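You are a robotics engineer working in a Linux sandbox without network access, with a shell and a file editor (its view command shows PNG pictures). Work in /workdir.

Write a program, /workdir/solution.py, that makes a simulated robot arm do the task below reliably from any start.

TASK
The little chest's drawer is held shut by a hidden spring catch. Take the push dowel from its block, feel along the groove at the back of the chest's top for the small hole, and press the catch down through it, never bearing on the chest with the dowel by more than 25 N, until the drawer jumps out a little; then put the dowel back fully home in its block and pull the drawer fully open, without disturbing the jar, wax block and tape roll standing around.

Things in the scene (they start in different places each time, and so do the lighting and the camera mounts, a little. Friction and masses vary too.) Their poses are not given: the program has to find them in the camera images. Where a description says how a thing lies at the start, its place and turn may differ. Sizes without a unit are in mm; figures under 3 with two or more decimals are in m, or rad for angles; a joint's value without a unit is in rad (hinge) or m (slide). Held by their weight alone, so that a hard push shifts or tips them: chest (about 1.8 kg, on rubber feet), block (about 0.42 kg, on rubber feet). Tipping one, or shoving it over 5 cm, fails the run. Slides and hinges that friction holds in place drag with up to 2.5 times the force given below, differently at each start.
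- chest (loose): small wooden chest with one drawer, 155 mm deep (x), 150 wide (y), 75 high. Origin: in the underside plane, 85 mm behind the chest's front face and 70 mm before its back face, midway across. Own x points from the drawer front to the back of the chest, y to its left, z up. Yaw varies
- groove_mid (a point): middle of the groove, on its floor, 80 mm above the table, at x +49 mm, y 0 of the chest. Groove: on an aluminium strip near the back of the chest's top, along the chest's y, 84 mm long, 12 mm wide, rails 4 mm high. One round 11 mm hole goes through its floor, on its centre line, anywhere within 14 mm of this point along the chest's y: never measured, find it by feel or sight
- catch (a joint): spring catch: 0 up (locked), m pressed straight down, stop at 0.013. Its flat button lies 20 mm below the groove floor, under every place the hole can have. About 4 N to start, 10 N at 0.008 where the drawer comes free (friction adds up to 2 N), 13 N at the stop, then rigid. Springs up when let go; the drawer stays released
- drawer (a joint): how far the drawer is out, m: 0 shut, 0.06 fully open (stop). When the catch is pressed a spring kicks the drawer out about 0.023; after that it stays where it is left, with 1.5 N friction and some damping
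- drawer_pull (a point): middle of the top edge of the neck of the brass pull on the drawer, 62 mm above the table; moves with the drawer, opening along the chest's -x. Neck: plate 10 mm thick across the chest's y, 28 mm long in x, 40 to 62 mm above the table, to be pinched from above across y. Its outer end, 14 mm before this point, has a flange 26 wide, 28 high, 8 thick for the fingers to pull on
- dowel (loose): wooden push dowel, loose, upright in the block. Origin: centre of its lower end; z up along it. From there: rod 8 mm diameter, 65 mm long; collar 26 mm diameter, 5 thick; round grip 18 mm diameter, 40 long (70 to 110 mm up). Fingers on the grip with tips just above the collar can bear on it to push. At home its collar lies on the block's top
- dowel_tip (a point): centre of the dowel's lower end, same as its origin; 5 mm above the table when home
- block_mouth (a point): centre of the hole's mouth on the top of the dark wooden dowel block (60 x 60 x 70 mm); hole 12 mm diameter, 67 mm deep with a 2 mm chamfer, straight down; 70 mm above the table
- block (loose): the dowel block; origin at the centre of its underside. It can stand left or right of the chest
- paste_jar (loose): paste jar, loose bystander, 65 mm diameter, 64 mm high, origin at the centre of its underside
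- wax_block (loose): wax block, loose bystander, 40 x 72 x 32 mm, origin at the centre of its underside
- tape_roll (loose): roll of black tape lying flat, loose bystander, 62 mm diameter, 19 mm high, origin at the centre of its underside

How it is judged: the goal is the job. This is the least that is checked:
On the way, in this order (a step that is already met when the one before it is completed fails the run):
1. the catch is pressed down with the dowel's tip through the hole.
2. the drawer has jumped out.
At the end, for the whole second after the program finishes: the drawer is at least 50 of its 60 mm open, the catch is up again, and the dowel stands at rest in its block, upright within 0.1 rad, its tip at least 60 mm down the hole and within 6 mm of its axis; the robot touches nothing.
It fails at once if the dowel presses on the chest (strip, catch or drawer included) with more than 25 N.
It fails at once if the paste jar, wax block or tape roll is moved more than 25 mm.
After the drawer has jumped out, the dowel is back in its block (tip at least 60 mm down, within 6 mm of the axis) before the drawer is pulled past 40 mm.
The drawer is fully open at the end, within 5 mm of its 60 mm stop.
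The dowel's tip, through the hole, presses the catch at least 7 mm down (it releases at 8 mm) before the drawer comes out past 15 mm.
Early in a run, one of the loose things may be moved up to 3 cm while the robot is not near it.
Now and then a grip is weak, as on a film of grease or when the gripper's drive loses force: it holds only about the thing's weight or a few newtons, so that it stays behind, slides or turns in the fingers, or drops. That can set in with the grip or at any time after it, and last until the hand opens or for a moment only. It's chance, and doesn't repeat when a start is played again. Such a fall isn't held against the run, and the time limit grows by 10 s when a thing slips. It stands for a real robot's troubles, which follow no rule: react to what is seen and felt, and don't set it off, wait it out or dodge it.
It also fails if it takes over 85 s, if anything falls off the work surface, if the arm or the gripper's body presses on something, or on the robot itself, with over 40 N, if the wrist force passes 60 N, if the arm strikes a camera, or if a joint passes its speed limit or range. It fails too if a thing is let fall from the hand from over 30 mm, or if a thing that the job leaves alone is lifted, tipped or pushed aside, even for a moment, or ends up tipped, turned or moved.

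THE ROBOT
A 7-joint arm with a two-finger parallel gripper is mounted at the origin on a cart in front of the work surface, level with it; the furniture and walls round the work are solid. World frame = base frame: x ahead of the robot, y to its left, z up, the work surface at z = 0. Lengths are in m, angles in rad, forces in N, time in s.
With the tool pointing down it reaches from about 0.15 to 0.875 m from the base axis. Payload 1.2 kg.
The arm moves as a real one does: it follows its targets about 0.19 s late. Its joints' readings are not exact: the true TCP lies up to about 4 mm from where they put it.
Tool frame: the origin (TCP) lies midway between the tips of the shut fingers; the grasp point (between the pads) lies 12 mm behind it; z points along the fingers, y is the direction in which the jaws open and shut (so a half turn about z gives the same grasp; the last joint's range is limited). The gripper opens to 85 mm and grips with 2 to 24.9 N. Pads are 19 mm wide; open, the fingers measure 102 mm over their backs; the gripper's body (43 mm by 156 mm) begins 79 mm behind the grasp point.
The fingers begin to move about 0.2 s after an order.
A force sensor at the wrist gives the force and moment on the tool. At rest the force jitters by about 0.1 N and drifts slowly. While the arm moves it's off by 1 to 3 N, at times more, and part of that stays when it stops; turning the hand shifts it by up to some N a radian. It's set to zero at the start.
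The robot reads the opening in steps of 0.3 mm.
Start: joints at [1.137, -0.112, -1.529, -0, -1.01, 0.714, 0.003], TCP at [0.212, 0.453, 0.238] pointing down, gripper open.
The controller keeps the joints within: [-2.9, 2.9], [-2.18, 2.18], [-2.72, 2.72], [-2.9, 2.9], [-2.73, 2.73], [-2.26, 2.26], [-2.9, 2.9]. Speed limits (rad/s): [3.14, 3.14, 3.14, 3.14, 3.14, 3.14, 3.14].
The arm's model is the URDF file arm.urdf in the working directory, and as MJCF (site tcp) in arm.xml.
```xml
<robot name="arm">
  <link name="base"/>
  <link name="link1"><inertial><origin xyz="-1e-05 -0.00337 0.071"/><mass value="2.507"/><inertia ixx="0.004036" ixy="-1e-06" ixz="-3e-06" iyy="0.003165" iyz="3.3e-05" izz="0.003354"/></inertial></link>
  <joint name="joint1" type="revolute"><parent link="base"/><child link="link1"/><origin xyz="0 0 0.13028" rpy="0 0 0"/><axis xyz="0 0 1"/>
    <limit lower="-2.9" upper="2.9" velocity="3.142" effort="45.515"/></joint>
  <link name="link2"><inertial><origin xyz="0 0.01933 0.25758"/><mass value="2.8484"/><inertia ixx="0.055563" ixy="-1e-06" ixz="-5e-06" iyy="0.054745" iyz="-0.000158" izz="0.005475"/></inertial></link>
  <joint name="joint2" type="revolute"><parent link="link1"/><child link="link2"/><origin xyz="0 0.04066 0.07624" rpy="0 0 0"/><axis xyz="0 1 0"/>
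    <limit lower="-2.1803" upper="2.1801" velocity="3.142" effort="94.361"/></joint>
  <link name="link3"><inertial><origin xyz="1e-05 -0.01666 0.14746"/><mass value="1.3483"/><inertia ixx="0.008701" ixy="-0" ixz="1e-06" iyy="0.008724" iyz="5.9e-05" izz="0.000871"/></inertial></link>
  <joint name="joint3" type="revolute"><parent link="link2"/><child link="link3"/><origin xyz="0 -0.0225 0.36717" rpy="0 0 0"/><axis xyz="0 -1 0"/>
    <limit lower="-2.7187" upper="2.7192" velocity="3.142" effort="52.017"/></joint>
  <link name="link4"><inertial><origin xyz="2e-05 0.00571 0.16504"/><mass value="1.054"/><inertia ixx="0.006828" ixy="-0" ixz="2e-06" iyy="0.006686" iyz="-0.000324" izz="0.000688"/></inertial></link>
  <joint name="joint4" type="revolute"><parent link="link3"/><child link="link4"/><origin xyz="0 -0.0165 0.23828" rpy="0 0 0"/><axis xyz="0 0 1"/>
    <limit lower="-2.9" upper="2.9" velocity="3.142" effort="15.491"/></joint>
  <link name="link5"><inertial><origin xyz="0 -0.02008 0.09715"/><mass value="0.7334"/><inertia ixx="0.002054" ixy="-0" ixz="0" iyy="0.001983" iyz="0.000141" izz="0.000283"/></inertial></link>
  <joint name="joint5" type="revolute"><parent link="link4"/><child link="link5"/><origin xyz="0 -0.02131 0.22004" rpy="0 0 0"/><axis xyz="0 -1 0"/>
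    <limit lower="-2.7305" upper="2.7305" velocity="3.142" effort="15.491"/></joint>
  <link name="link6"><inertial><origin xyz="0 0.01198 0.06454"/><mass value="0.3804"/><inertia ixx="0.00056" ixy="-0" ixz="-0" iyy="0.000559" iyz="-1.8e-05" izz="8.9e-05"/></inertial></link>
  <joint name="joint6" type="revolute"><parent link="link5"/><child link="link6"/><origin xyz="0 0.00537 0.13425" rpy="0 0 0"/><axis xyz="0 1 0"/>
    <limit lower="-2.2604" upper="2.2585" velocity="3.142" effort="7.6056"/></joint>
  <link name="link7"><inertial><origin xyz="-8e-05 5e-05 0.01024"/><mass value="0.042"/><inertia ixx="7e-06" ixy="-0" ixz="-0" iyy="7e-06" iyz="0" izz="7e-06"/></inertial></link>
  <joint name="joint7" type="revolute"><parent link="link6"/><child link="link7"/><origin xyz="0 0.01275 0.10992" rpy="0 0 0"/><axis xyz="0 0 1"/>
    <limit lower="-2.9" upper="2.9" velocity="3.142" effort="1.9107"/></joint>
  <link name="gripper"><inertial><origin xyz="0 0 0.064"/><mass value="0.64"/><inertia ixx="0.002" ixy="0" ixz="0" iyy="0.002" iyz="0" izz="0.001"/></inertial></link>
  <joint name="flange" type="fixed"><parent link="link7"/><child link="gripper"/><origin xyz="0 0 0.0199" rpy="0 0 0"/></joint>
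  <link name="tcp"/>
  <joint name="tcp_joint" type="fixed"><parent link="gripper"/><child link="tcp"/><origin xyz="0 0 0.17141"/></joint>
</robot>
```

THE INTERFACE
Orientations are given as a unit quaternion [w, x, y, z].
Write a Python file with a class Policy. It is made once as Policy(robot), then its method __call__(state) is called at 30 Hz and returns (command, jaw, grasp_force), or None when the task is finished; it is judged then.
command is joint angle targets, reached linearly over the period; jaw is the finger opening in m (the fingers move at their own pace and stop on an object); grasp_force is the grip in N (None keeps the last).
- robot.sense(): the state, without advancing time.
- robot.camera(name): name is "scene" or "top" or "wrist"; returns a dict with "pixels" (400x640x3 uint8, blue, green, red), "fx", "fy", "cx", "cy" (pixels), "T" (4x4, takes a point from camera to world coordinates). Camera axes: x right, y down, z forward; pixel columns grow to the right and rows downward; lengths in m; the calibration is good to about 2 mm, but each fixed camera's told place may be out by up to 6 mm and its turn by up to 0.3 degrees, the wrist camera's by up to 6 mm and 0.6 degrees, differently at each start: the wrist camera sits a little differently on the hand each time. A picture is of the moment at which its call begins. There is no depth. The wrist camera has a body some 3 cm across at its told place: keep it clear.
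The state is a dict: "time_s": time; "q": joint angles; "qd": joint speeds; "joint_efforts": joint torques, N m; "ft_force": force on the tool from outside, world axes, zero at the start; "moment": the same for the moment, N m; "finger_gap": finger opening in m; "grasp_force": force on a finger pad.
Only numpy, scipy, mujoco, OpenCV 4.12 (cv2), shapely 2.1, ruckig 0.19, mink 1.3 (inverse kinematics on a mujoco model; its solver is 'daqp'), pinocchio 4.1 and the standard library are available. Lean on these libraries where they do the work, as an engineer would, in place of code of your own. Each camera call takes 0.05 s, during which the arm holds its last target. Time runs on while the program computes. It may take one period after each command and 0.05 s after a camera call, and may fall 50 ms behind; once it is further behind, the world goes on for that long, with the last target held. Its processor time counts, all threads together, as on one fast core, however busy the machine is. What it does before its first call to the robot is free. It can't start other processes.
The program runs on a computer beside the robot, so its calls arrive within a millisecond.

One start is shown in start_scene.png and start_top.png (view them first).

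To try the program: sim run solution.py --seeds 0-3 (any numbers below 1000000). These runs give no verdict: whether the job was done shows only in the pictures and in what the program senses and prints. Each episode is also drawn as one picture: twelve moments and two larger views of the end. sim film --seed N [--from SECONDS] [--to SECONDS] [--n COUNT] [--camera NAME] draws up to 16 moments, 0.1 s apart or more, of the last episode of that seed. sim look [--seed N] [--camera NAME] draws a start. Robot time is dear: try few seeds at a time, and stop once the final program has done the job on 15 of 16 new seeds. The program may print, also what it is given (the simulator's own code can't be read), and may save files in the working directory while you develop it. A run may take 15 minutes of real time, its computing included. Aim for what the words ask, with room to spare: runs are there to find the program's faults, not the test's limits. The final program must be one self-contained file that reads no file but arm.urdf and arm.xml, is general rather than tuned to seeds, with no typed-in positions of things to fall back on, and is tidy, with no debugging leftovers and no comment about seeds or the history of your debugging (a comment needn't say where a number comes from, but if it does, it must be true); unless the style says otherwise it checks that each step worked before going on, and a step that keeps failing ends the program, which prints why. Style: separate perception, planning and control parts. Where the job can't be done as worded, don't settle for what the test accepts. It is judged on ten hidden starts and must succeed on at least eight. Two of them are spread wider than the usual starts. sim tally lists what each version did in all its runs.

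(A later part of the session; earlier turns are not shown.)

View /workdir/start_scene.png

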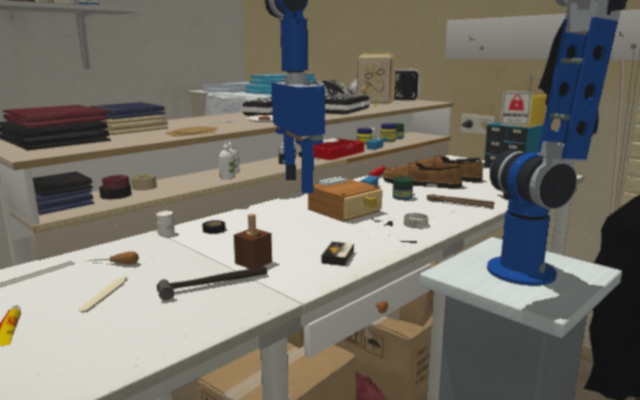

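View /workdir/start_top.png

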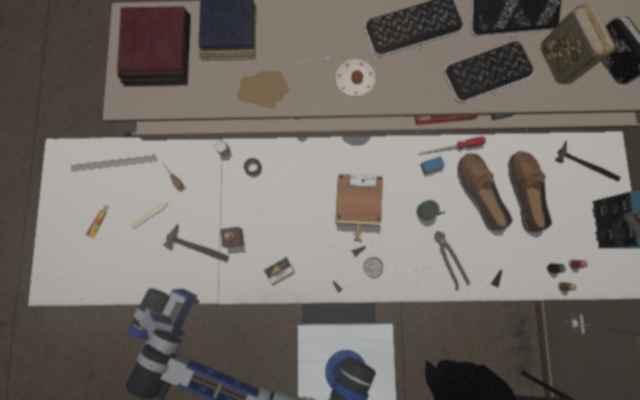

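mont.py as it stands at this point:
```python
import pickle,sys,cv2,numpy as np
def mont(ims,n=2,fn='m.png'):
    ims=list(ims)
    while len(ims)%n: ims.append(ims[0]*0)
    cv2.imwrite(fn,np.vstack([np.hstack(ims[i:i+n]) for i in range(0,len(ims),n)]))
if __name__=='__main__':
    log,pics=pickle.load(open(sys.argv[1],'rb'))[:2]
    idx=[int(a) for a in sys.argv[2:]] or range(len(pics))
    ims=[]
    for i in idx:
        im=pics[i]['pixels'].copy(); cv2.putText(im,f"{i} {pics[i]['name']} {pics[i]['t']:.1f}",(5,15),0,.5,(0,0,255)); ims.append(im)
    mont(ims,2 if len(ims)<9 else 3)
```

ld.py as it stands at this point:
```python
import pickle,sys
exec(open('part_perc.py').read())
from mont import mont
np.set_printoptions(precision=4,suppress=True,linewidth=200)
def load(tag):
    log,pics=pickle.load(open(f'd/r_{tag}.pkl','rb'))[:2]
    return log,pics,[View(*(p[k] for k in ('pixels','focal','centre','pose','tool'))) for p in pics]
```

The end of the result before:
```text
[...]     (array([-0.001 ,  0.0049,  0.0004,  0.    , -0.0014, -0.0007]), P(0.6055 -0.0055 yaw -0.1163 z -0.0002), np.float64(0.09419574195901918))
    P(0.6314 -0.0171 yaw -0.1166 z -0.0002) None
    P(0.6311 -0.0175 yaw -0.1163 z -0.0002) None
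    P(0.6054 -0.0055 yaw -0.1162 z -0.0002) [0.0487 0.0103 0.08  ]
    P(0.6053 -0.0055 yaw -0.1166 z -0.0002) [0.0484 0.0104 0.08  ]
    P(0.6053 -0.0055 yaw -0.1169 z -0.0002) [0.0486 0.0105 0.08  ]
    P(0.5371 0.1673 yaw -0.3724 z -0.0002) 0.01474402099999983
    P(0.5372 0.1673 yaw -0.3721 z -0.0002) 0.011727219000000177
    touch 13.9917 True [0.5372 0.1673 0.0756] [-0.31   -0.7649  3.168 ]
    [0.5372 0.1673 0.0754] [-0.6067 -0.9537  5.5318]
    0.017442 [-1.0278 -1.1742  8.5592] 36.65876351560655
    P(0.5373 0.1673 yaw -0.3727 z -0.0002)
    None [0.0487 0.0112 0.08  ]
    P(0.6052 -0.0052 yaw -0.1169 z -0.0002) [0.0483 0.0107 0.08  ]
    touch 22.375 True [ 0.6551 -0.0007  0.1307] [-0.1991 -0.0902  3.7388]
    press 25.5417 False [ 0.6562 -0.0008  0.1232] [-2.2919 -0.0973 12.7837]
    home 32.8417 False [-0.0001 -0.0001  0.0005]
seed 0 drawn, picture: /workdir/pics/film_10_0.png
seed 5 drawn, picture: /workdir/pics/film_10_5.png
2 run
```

```bash
cd /workdir; python3 mont.py d/r_307310.pkl 9 10 11 12 13 14 15 16 17 18 19 20 21 22; python3 - <<'E'
from ld import *
log,pics,V=load(307310)
print([(i,p['name']) for i,p in enumerate(pics)])
for l in log:
    t=l['time_s']
    if 14.6<t<16.5 or (24.9<t<28.5): print('%.2f'%t,l['goal'][:3]*1000,l['tool'][:3,3]*1000,l['ft_force'].round(1),'%.1f %.1f'%(l['finger_gap']*1e3,l['grasp_force']))
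E
```

View /workdir/m.png

```text
[(0, 'top'), (1, 'cal'), (2, 'cal'), (3, 'cal'), (4, 'cal'), (5, 'cal'), (6, 'block'), (7, 'block'), (8, 'pre'), (9, 'grip'), (10, 'lifted'), (11, 'block'), (12, 'overhole'), (13, 'overhole'), (14, 'overhole'), (15, 'in'), (16, 'pressed'), (17, 'out'), (18, 'drawer'), (19, 'over block'), (20, 'after'), (21, 'drawer'), (22, 'drawer')]
14.61 [537.1558 167.3241  78.7793] [537.3186 167.3668  80.45  ] [-0.  -0.7 -0.1] 20.5 0.0
14.64 [537.1558 167.3241  78.5127] [537.2967 167.3639  80.1874] [ 0.  -0.8  0. ] 20.5 0.0
14.68 [537.1558 167.3241  78.246 ] [537.2753 167.3636  79.925 ] [-0.1 -0.8  0. ] 20.5 0.0
14.71 [537.1558 167.3241  77.9793] [537.2595 167.3491  79.6611] [ 0.  -0.7  0.1] 20.5 0.0
14.74 [537.1558 167.3241  77.7127] [537.2443 167.3488  79.3975] [-0.1 -0.6  0.1] 20.5 0.0
14.78 [537.1558 167.3241  77.446 ] [537.2329 167.3469  79.1342] [-0.1 -0.9  0.1] 20.5 0.0
14.81 [537.1558 167.3241  77.1793] [537.2235 167.3384  78.8706] [-0.4 -1.2  0. ] 20.5 0.0
14.84 [537.1558 167.3241  76.9127] [537.2138 167.3399  78.6072] [-0.2 -1.   0.3] 20.5 0.0
14.88 [537.1558 167.3241  76.646 ] [537.2073 167.3371  78.3435] [-0.1 -0.8  0.2] 20.5 0.0
14.91 [537.1558 167.3241  76.3793] [537.1996 167.3322  78.0784] [-0.3 -0.9  0.1] 20.5 0.0
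14.94 [537.1558 167.3241  76.1127] [537.193  167.333   77.8135] [-0.3 -0.9  0.1] 20.5 0.0
14.97 [537.1558 167.3241  75.846 ] [537.1899 167.3335  77.5495] [-0.  -0.8  0.6] 20.5 0.0
15.01 [537.1558 167.3241  75.5793] [537.1855 167.3288  77.2833] [-0.1 -0.6  0.5] 20.5 0.0
15.04 [537.1558 167.3241  75.3127] [537.1814 167.3301  77.0187] [-0.2 -0.4  0.4] 20.5 0.0
15.07 [537.1558 167.3241  75.046 ] [537.1805 167.3297  76.7527] [-0.2 -0.5  0.4] 20.5 0.0
15.11 [537.1558 167.3241  74.7793] [537.1762 167.3249  76.4865] [-0.5 -0.7  0.1] 20.5 0.0
15.14 [537.1558 167.3241  74.5127] [537.1737 167.3275  76.2209] [-0.3 -0.7  0.1] 20.5 0.0
15.18 [537.1558 167.3241  74.246 ] [537.1703 167.3268  75.9539] [-0.5 -0.8  0.4] 20.5 0.1
15.21 [537.1558 167.3241  73.9793] [537.1752 167.3206  75.7838] [-0.7 -0.9  1.1] 20.5 0.5
15.24 [537.1558 167.3241  73.7127] [537.1734 167.3184  75.7623] [-0.6 -0.7  1.5] 20.5 0.5
15.28 [537.1558 167.3241  73.446 ] [537.168  167.3154  75.7126] [-0.5 -0.9  1.7] 20.5 0.8
15.31 [537.1558 167.3241  73.1793] [537.1661 167.313   75.6723] [-0.5 -0.8  2.2] 20.5 1.0
15.34 [537.1558 167.3241  72.9127] [537.1618 167.3079  75.6309] [-0.2 -0.7  2.6] 20.5 1.2
15.38 [537.1558 167.3241  75.5924] [537.1621 167.3056  75.5924] [-0.3 -0.8  3.2] 20.5 1.5
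15.41 [537.1558 167.3241  75.5924] [537.1604 167.3056  75.5531] [-0.5 -0.9  3.9] 20.5 1.7
15.44 [537.1558 167.3241  75.5924] [537.1786 167.3076  75.5139] [-0.7 -0.9  4.4] 20.5 2.0
15.47 [537.1558 167.3241  75.5924] [537.1947 167.3133  75.5104] [-0.9 -0.9  4.6] 20.5 2.1
15.51 [537.1558 167.3241  75.5924] [537.2029 167.3157  75.4982] [-0.9 -1.   4.6] 20.5 2.1
15.54 [537.1558 167.3241  75.5924] [537.2014 167.3136  75.4869] [-0.9 -0.9  4.9] 20.5 2.2
15.57 [537.1558 167.3241  75.5924] [537.1963 167.3104  75.4708] [-0.8 -0.9  5.2] 20.5 2.4
15.61 [537.1558 167.3241  75.5924] [537.1894 167.3104  75.4579] [-0.8 -0.9  5.4] 20.5 2.5
15.64 [537.1558 167.3241  75.5924] [537.1832 167.306   75.4509] [-0.7 -1.   5.6] 20.5 2.5
15.68 [537.1558 167.3241  75.5924] [537.1777 167.305   75.4484] [-0.6 -1.   5.5] 20.5 2.5
15.71 [537.1558 167.3241  75.5924] [537.1758 167.3034  75.4463] [-0.6 -0.9  5.5] 20.5 2.6
15.74 [537.1558 167.3241  75.5924] [537.1726 167.3023  75.4429] [-0.6 -0.9  5.5] 20.5 2.6
15.78 [537.1558 167.3241  75.5924] [537.1699 167.302   75.4428] [-0.5 -0.9  5.6] 20.5 2.6
15.81 [537.1558 167.3241  75.5924] [537.1706 167.302   75.4425] [-0.6 -0.9  5.7] 20.5 2.6
15.84 [537.1558 167.3241  75.5924] [537.1676 167.3028  75.4404] [-0.4 -0.8  5.7] 20.5 2.6
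15.88 [537.1558 167.3241  75.5924] [537.1676 167.3016  75.4402] [-0.5 -0.8  5.7] 20.5 2.6
15.91 [537.1558 167.3241  75.5924] [537.1958 167.3583  75.5217] [-1.  -0.7  7.4] 19.0 3.9
15.94 [537.1558 167.3241  75.5924] [537.207  167.126   75.6373] [-1.  -1.7  8.5] 17.4 36.2
15.97 [537.1558 167.3241  75.5924] [537.2336 167.0643  75.6409] [-1.4 -0.6  8.6] 17.4 36.7
16.01 [537.1558 167.3241  75.5924] [537.2338 167.0764  75.6396] [-1.3 -0.8  9. ] 17.4 36.7
16.04 [537.1558 167.3241  75.5924] [537.2195 167.1011  75.6392] [-1.  -1.4  8.6] 17.4 36.7
16.07 [537.1558 167.3241  75.6516] [537.2234 167.0906  75.6403] [-1.  -1.2  8.6] 17.4 36.7
16.16 [537.1558 167.3241  76.0664] [537.2236 167.0938  75.6399] [-1.  -1.3  8.6] 17.4 36.7
16.19 [537.1558 167.3241  77.1924] [537.2265 167.0887  75.6409] [-1.1 -1.1  8.6] 17.4 36.7
16.23 [537.1558 167.3241  79.3831] [537.2271 167.0859  75.6397] [-1.1 -1.1  8.7] 17.4 36.7
16.26 [537.1558 167.3241  82.7683] [537.2231 167.0868  75.6423] [-0.9 -1.1  8.6] 17.4 36.7
16.29 [537.1558 167.3241  87.0424] [537.2137 167.0845  75.6455] [-0.5 -0.9  8. ] 17.4 36.6
16.32 [537.1558 167.3241  91.8498] [537.2077 167.0834  75.6703] [-0.2 -0.9  6.3] 17.4 36.4
16.36 [537.1558 167.3241  96.8424] [537.2139 167.0845  75.7032] [-0.3 -0.9  3.7] 17.4 36.1
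16.39 [537.1558 167.3241 101.8424] [536.8157 166.9636  75.7821] [ 1.5 -0.6 -0.9] 17.4 35.7
16.43 [537.1558 167.3241 106.8424] [535.0705 166.4399  76.2836] [ 1.  -0.7 -3.1] 17.4 35.3
16.46 [537.1558 167.3241 111.8424] [535.0575 166.3792  78.0351] [ 2.9 -0.2 -2.6] 17.4 35.3
16.49 [537.1558 167.3241 116.8424] [535.0638 166.2873  81.2107] [ 1.7  0.1 -1.8] 17.4 35.3
24.91 [654.9584  -0.7567 133.1127] [655.0326  -0.7285 135.9145] [ 0.2 -0.8 -0.7] 17.4 35.5
24.94 [654.9584  -0.7567 132.7793] [655.0369  -0.7261 135.606 ] [ 0.2 -0.9 -0.5] 17.4 35.5
24.98 [654.9584  -0.7567 132.446 ] [655.0419  -0.7253 135.2979] [ 0.1 -1.  -0.4] 17.4 35.5
25.01 [654.9584  -0.7567 132.1127] [655.0428  -0.7273 134.9882] [-0.1 -0.7 -0.6] 17.4 35.5
25.04 [654.9584  -0.7567 131.7793] [655.046   -0.7268 134.6797] [-0.1 -0.7 -0.6] 17.4 35.5
25.07 [654.9584  -0.7567 131.446 ] [655.0468  -0.7251 134.3715] [ 0.3 -0.7 -0.7] 17.4 35.5
25.11 [654.9584  -0.7567 131.1127] [655.0512  -0.7259 134.0647] [ 0.6 -1.  -0.4] 17.4 35.5
25.14 [654.9584  -0.7567 130.7793] [655.0556  -0.7285 133.7583] [ 0.3 -1.3 -0.2] 17.4 35.5
25.18 [654.9584  -0.7567 130.446 ] [655.0587  -0.7258 133.4503] [ 0.5 -1.2 -0.7] 17.4 35.5
25.21 [654.9584  -0.7567 130.1127] [655.0627  -0.7258 133.1464] [ 0.4 -1.2 -0.5] 17.4 35.5
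25.24 [654.9584  -0.7567 129.7793] [655.0664  -0.7281 132.8391] [ 0.2 -0.9 -0.5] 17.4 35.5
25.27 [654.9584  -0.7567 129.446 ] [655.0707  -0.7261 132.5353] [ 0.1 -1.1 -0.5] 17.4 35.5
25.31 [654.9584  -0.7567 129.1127] [655.0687  -0.725  132.2132] [ 0.1 -1.  -0.6] 17.4 35.5
25.34 [654.9584  -0.7567 128.7793] [655.0838  -0.7247 131.8361] [ 0.1 -0.8 -0.4] 17.4 35.5
25.38 [654.9584  -0.7567 128.446 ] [655.0648  -0.7283 131.4108] [-0.  -0.7 -0.5] 17.4 35.5
25.41 [654.9584  -0.7567 128.1127] [655.0282  -0.7243 130.9662] [-0.1 -0.3 -0.3] 17.4 35.5
25.44 [654.9584  -0.7567 127.7793] [655.0678  -0.729  130.8151] [ 0.1 -0.9  0.9] 17.4 35.6
25.48 [654.9584  -0.7567 127.446 ] [655.0615  -0.7191 130.778 ] [-0.  -0.7  1.9] 17.4 35.7
25.51 [654.9584  -0.7567 127.1127] [655.0965  -0.7268 130.7613] [-0.  -0.8  2.4] 17.4 35.8
25.54 [654.9584  -0.7567 130.5326] [655.0977  -0.7233 130.7326] [-0.2 -0.7  3.2] 17.4 35.9
25.62 [654.9584  -0.7567 130.3326] [655.2264  -0.7414 130.6316] [-0.5 -0.8  5.5] 17.4 36.1
25.66 [654.9584  -0.7567 130.1326] [655.2969  -0.753  130.61  ] [-0.4 -0.7  5.9] 17.4 36.2
25.69 [654.9584  -0.7567 129.9326] [655.3075  -0.7575 130.6102] [-0.5 -0.7  5.9] 17.4 36.2
25.73 [654.9584  -0.7567 129.7326] [655.3028  -0.761  130.6064] [-0.3 -0.7  6. ] 17.4 36.2
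25.76 [654.9584  -0.7567 129.5326] [655.2554  -0.7441 130.6014] [-0.4 -0.9  6.1] 17.4 36.2
25.79 [654.9584  -0.7567 129.3326] [655.2265  -0.7371 130.5988] [-0.3 -0.9  6.3] 17.4 36.2
25.82 [654.9584  -0.7567 129.1326] [655.2068  -0.7318 130.5956] [-0.3 -0.8  6.3] 17.4 36.2
25.86 [654.9584  -0.7567 128.9326] [655.1969  -0.7263 130.5924] [-0.3 -0.8  6.4] 17.4 36.2
25.89 [654.9584  -0.7567 128.7326] [655.194   -0.7244 130.5926] [-0.3 -0.8  6.4] 17.4 36.2
25.93 [654.9584  -0.7567 128.5326] [655.1944  -0.7246 130.5932] [-0.3 -0.6  6.3] 17.4 36.2
25.96 [654.9584  -0.7567 128.3326] [655.195   -0.7252 130.5923] [-0.2 -0.8  6.3] 17.4 36.2
25.99 [654.9584  -0.7567 128.1326] [655.1932  -0.7243 130.5931] [-0.3 -0.8  6.4] 17.4 36.2
26.02 [654.9584  -0.7567 127.9326] [655.1943  -0.7249 130.5925] [-0.3 -0.8  6.3] 17.4 36.2
26.06 [654.9584  -0.7567 127.7326] [655.1937  -0.7246 130.5925] [-0.4 -0.8  6.4] 17.4 36.2
26.09 [654.9584  -0.7567 127.5326] [655.2026  -0.7272 130.5956] [-0.5 -0.8  6.3] 17.4 36.2
26.12 [654.9584  -0.7567 127.3326] [655.2307  -0.7337 130.5939] [-0.6 -0.8  6.2] 17.4 36.2
26.16 [654.9584  -0.7567 127.1326] [655.2605  -0.7425 130.5957] [-0.7 -0.7  6.3] 17.4 36.2
26.19 [654.9584  -0.7567 126.9326] [655.2923  -0.7502 130.5989] [-0.6 -0.9  6.3] 17.4 36.2
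26.23 [654.9584  -0.7567 126.7326] [655.3262  -0.7597 130.5999] [-0.6 -0.9  6.1] 17.4 36.2
26.26 [654.9584  -0.7567 126.5326] [655.3729  -0.7741 130.5782] [-0.8 -0.8  6.6] 17.4 36.3
26.29 [654.9584  -0.7567 126.3326] [655.4284  -0.7818 130.5484] [-0.9 -0.8  6.9] 17.4 36.4
26.32 [654.9584  -0.7567 126.1326] [655.4858  -0.7942 130.5243] [-0.9 -0.8  7.4] 17.4 36.4
26.36 [654.9584  -0.7567 125.9326] [655.5414  -0.7991 130.489 ] [-1.  -0.6  7.8] 17.4 36.5
26.39 [654.9584  -0.7567 125.7326] [655.5913  -0.808  130.4573] [-1.1 -0.9  8.3] 17.4 36.6
26.43 [654.9584  -0.7567 125.5326] [655.6409  -0.8116 130.4167] [-1.  -0.8  8.1] 17.4 36.6
26.46 [654.9584  -0.7567 125.3326] [655.659   -0.8031 130.2731] [-0.9 -0.6  8. ] 17.4 36.6
26.49 [654.9584  -0.7567 125.1326] [655.6626  -0.7935 130.1234] [-1.  -0.6  8.2] 17.4 36.6
26.52 [654.9584  -0.7567 124.9326] [655.6839  -0.7979 130.0077] [-1.1 -0.6  8.5] 17.4 36.6
26.56 [654.9584  -0.7567 124.7326] [655.7037  -0.8001 129.8743] [-1.1 -0.6  8.6] 17.4 36.6
26.59 [654.9584  -0.7567 124.5326] [655.7082  -0.7964 129.7106] [-1.2 -0.5  8.6] 17.4 36.6
26.62 [654.9584  -0.7567 124.3326] [655.7207  -0.7984 129.5692] [-1.3 -0.6  8.5] 17.4 36.7
26.66 [654.9584  -0.7567 124.1326] [655.7406  -0.8005 129.4445] [-1.2 -0.6  9.3] 17.4 36.7
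26.69 [654.9584  -0.7567 123.9326] [655.7483  -0.801  129.2943] [-1.4 -0.7  8.8] 17.4 36.7
26.73 [654.9584  -0.7567 123.7326] [655.751   -0.7993 129.1341] [-1.5 -0.9  9.1] 17.4 36.7
26.76 [654.9584  -0.7567 123.5326] [655.7635  -0.8023 129.0014] [-1.4 -0.7  9.5] 17.4 36.7
26.79 [654.9584  -0.7567 123.3326] [655.7777  -0.8037 128.867 ] [-1.9 -0.6  9.6] 17.4 36.7
26.82 [654.9584  -0.7567 123.1326] [655.789   -0.8034 128.7226] [-1.7 -0.8  9.4] 17.4 36.7
26.86 [654.9584  -0.7567 122.9326] [655.8006  -0.8054 128.5821] [-1.4 -0.6  9.6] 17.4 36.7
26.89 [654.9584  -0.7567 122.7326] [655.8117  -0.8046 128.4386] [-1.6 -0.4  9.9] 17.4 36.7
26.93 [654.9584  -0.7567 122.5326] [655.8216  -0.8065 128.2931] [-1.6 -0.3  9.7] 17.4 36.7
26.96 [654.9584  -0.7567 122.3326] [655.8327  -0.8068 128.1543] [-1.5 -0.4 10.2] 17.4 36.7
26.99 [654.9584  -0.7567 122.1326] [655.8432  -0.8088 128.0097] [-1.5 -0.6  9.9] 17.4 36.7
27.02 [654.9584  -0.7567 121.9326] [655.8511  -0.8081 127.8584] [-1.4 -0.5  9.6] 17.4 36.7
27.06 [654.9584  -0.7567 121.7326] [655.8618  -0.8123 127.71  ] [-1.4 -0.7  9.6] 17.4 36.8
27.09 [654.9584  -0.7567 121.5326] [655.8693  -0.81   127.5591] [-1.4 -0.6 10.2] 17.4 36.8
27.12 [654.9584  -0.7567 121.3326] [655.8772  -0.8119 127.4063] [-1.4 -0.8 10.6] 17.4 36.8
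27.16 [654.9584  -0.7567 121.1326] [655.8886  -0.8115 127.2611] [-1.5 -0.8 10.3] 17.4 36.8
27.19 [654.9584  -0.7567 120.9326] [655.8987  -0.813  127.1103] [-1.6 -0.5 10.3] 17.4 36.8
27.23 [654.9584  -0.7567 120.7326] [655.9057  -0.8128 126.9625] [-1.5 -0.4 10.8] 17.4 36.8
27.26 [654.9584  -0.7567 120.5326] [655.9187  -0.8135 126.8201] [-1.8 -0.8 10.5] 17.4 36.8
27.29 [654.9584  -0.7567 120.3326] [655.9283  -0.8136 126.6768] [-1.6 -0.7 10.5] 17.4 36.8
27.32 [654.9584  -0.7567 120.1326] [655.9403  -0.8152 126.5341] [-1.8 -0.6 10.8] 17.4 36.8
27.36 [654.9584  -0.7567 119.9326] [655.9502  -0.8185 126.3888] [-1.8 -0.3 10.6] 17.4 36.8
27.39 [654.9584  -0.7567 119.7326] [655.9609  -0.8168 126.248 ] [-1.9 -0.6 11. ] 17.4 36.9
27.43 [654.9584  -0.7567 119.5326] [655.9711  -0.8158 126.1061] [-1.8 -0.6 10.9] 17.4 36.9
27.46 [654.9584  -0.7567 119.3326] [655.9836  -0.8199 125.9653] [-1.6 -0.7 10.7] 17.4 36.8
27.49 [654.9584  -0.7567 119.1326] [655.9935  -0.8199 125.8194] [-1.8 -0.6 11. ] 17.4 36.8
27.52 [654.9584  -0.7567 118.9326] [656.0044  -0.8222 125.6795] [-2.  -0.6 11.3] 17.4 36.9
27.56 [654.9584  -0.7567 118.7326] [656.0176  -0.8238 125.5402] [-1.9 -0.7 11.8] 17.4 36.9
27.59 [654.9584  -0.7567 118.5326] [656.0299  -0.8254 125.4022] [-1.9 -0.9 11.1] 17.4 36.9
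27.62 [654.9584  -0.7567 118.3326] [656.0422  -0.8282 125.2576] [-2.  -0.9 11.7] 17.4 36.9
27.66 [654.9584  -0.7567 118.1326] [656.0644  -0.8293 125.1148] [-2.1 -0.9 12. ] 17.4 36.8
27.69 [654.9584  -0.7567 117.9326] [656.0826  -0.833  124.9724] [-1.9 -1.  12.1] 17.4 36.8
27.73 [654.9584  -0.7567 117.7326] [656.0938  -0.8341 124.8251] [-2.  -0.7 12.1] 17.4 36.8
27.76 [654.9584  -0.7567 117.5326] [656.0995  -0.8336 124.6819] [-2.  -0.9 12.1] 17.4 36.8
27.79 [654.9584  -0.7567 117.3326] [656.1076  -0.8344 124.5334] [-2.3 -0.7 11.8] 17.4 36.7
27.82 [654.9584  -0.7567 117.1326] [656.1178  -0.837  124.3899] [-2.1 -0.7 11.4] 17.4 36.7
27.86 [654.9584  -0.7567 116.9326] [656.1296  -0.8375 124.2386] [-2.1 -0.9 11.9] 17.4 36.8
27.89 [654.9584  -0.7567 116.7326] [656.1397  -0.838  124.0956] [-2.1 -0.6 12.1] 17.4 36.8
27.93 [654.9584  -0.7567 116.7326] [656.1502  -0.8394 123.9534] [-2.  -0.5 11.8] 17.4 36.7
27.96 [654.9584  -0.7567 116.7326] [656.164   -0.841  123.8033] [-2.  -0.6 12.1] 17.4 36.7
27.99 [654.9584  -0.7567 116.7326] [656.1755  -0.8442 123.6497] [-1.9 -0.8 12.3] 17.4 36.8
28.02 [654.9584  -0.7567 116.7326] [656.1781  -0.84   123.4935] [-2.1 -0.8 12.3] 17.4 36.7
28.06 [654.9584  -0.7567 116.7326] [656.1751  -0.838  123.3643] [-2.5 -0.7 12.7] 17.4 36.8
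28.09 [654.9584  -0.7567 116.7326] [656.201   -0.8432 123.3388] [-2.2 -0.7 12.6] 17.4 36.8
28.12 [654.9584  -0.7567 116.7326] [656.2107  -0.8522 123.3141] [-2.3 -0.8 12.1] 17.4 36.7
28.16 [654.9584  -0.7567 116.7919] [656.1951  -0.8436 123.1885] [-2.3 -0.7 12.3] 17.4 36.8
28.24 [654.9584  -0.7567 117.2067] [656.189   -0.8412 123.0828] [-2.3 -0.7 12.1] 17.4 36.8
28.27 [654.9584  -0.7567 118.3326] [656.1965  -0.8421 123.0784] [-2.1 -0.6 12. ] 17.4 36.8
28.31 [654.9584  -0.7567 120.4274] [656.1971  -0.8425 123.0799] [-2.1 -0.8 12. ] 17.4 36.8
28.34 [654.9584  -0.7567 123.2772] [656.1964  -0.8433 123.0797] [-2.1 -0.8 12. ] 17.4 36.8
28.38 [654.9584  -0.7567 126.5265] [656.1977  -0.8436 123.0813] [-2.2 -0.8 12.1] 17.4 36.8
28.41 [654.9584  -0.7567 129.8597] [656.1479  -0.8364 123.0608] [-1.6 -0.8 11.6] 17.4 36.7
28.44 [654.9584  -0.7567 133.1931] [655.9088  -0.7799 122.9873] [-0.9 -0.7 10.6] 17.4 36.7
28.48 [654.9584  -0.7567 136.5264] [655.5851  -0.7176 123.2077] [-0.6 -0.3  6.4] 17.4 36.2
```

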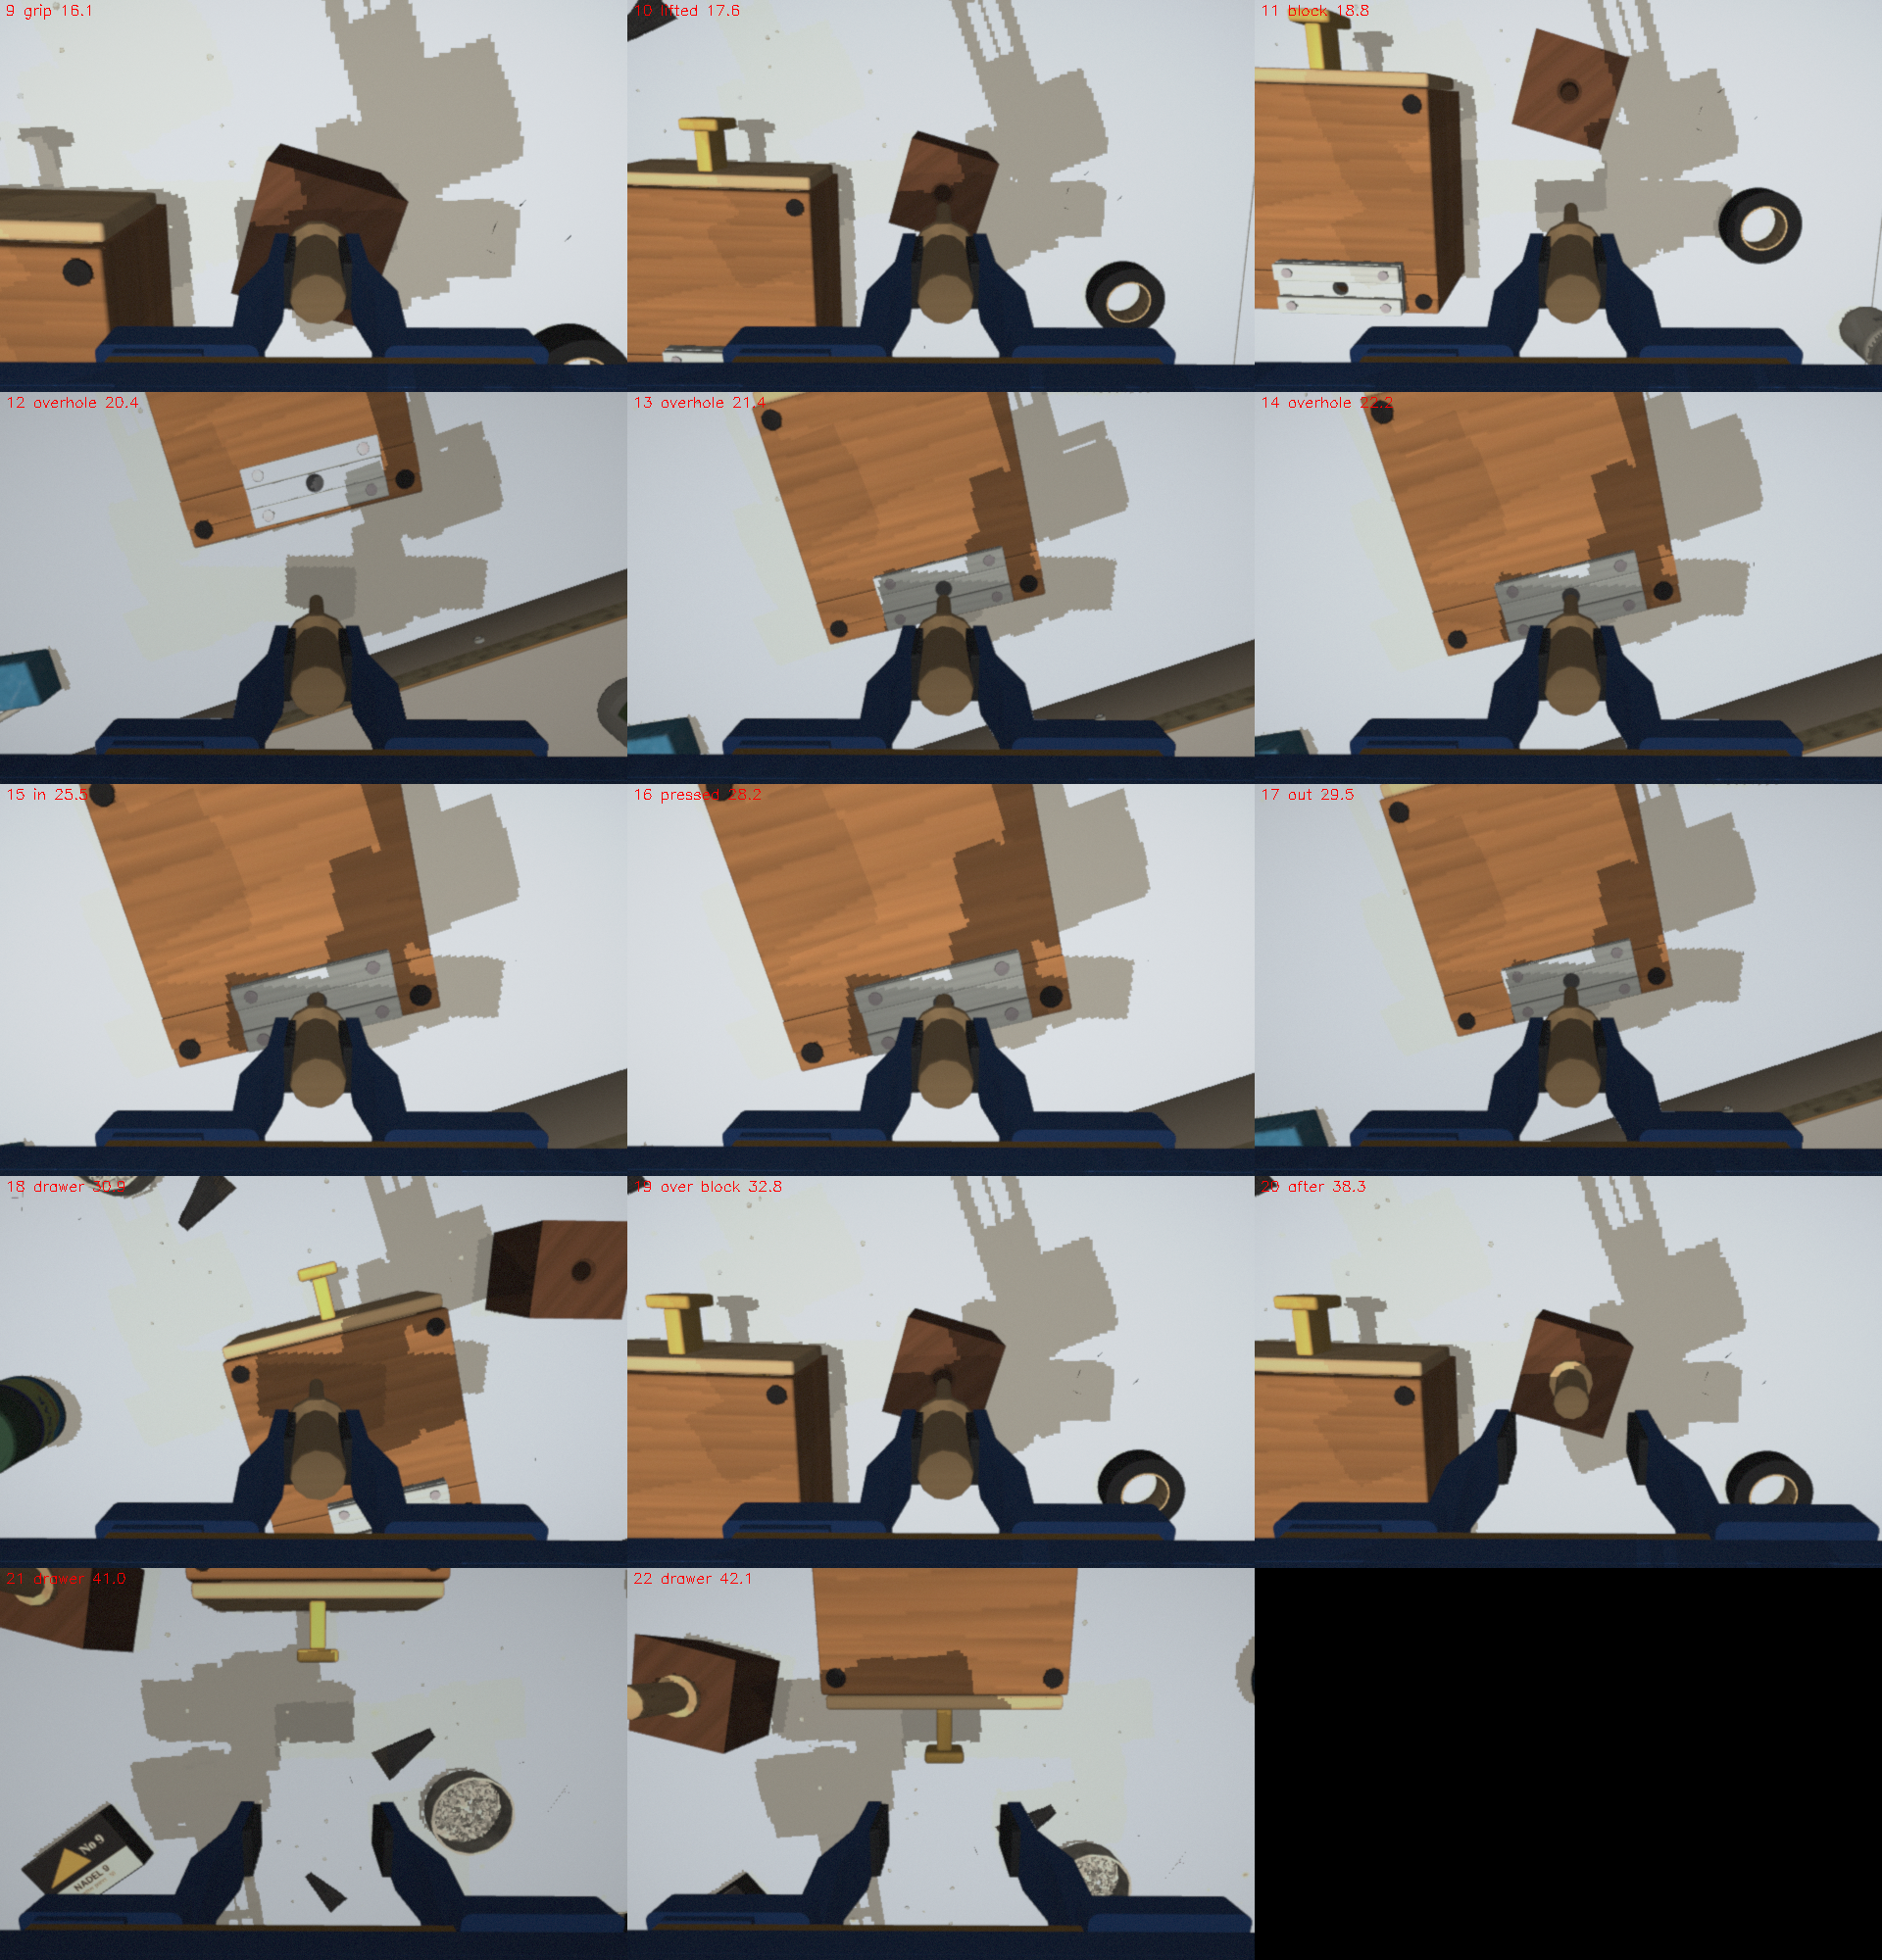

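```bash
cd /workdir; python3 - <<'E'
from ld import *
log,pics,V=load(307310)
ch=Place(.6053,-.0055,-.1166,0)
xs=np.arange(-.16,-.06,.00025); ys=np.arange(-.04,.04,.00025)
out=[]
for i in (18,21,22):
    p=V[i].plan(ch,xs,ys,0.062); r=redness(p)
    print(i,ch.to_local(V[i].pose[:3,3]))
    for y in (0,.01,.03):
        prof=r[:,np.argmin(abs(ys-y))]>0.15; print(y,xs[1:][np.diff(prof)]*1000)
    for x in (-.11,-.127):
        prof=r[np.argmin(abs(xs-x))]>0.15; print(x,ys[1:][np.diff(prof)]*1000)
    out+=[p.astype('u1'),cv2.cvtColor(np.clip(r*400+50,0,255).astype('u1'),cv2.COLOR_GRAY2BGR)]
for i in (11,12,18):
    p=cv2.resize(V[i].pixels[190:350,260:388],(320,400),interpolation=cv2.INTER_CUBIC)
    out+=[p,cv2.cvtColor(np.clip(redness(p.astype('f'))*400+50,0,255).astype('u1'),cv2.COLOR_GRAY2BGR)]
mont(out,6)
E
```

View /workdir/m.png

```text
18 [-0.1251 -0.0035  0.3321]
0 [-130.25]
0.01 [-130.   -122.5   -98.25]
0.03 [-98.25]
-0.11 [-5.5  4.5]
-0.127 [-13.5  12. ]
21 [-0.1341  0.0009  0.3226]
0 [-130.75  -76.5 ]
0.01 [-130.5  -122.75 -100.    -76.25]
0.03 [-99.75 -76.25]
-0.11 [-5.75  4.  ]
-0.127 [-14.  12.]
22 [-0.0686  0.0014  0.322 ]
0 [-130.5]
0.01 [-130.5  -119.25  -95.  ]
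0.03 [-95.]
-0.11 [-5.5  4.5]
-0.127 [-13.25  12.  ]
```

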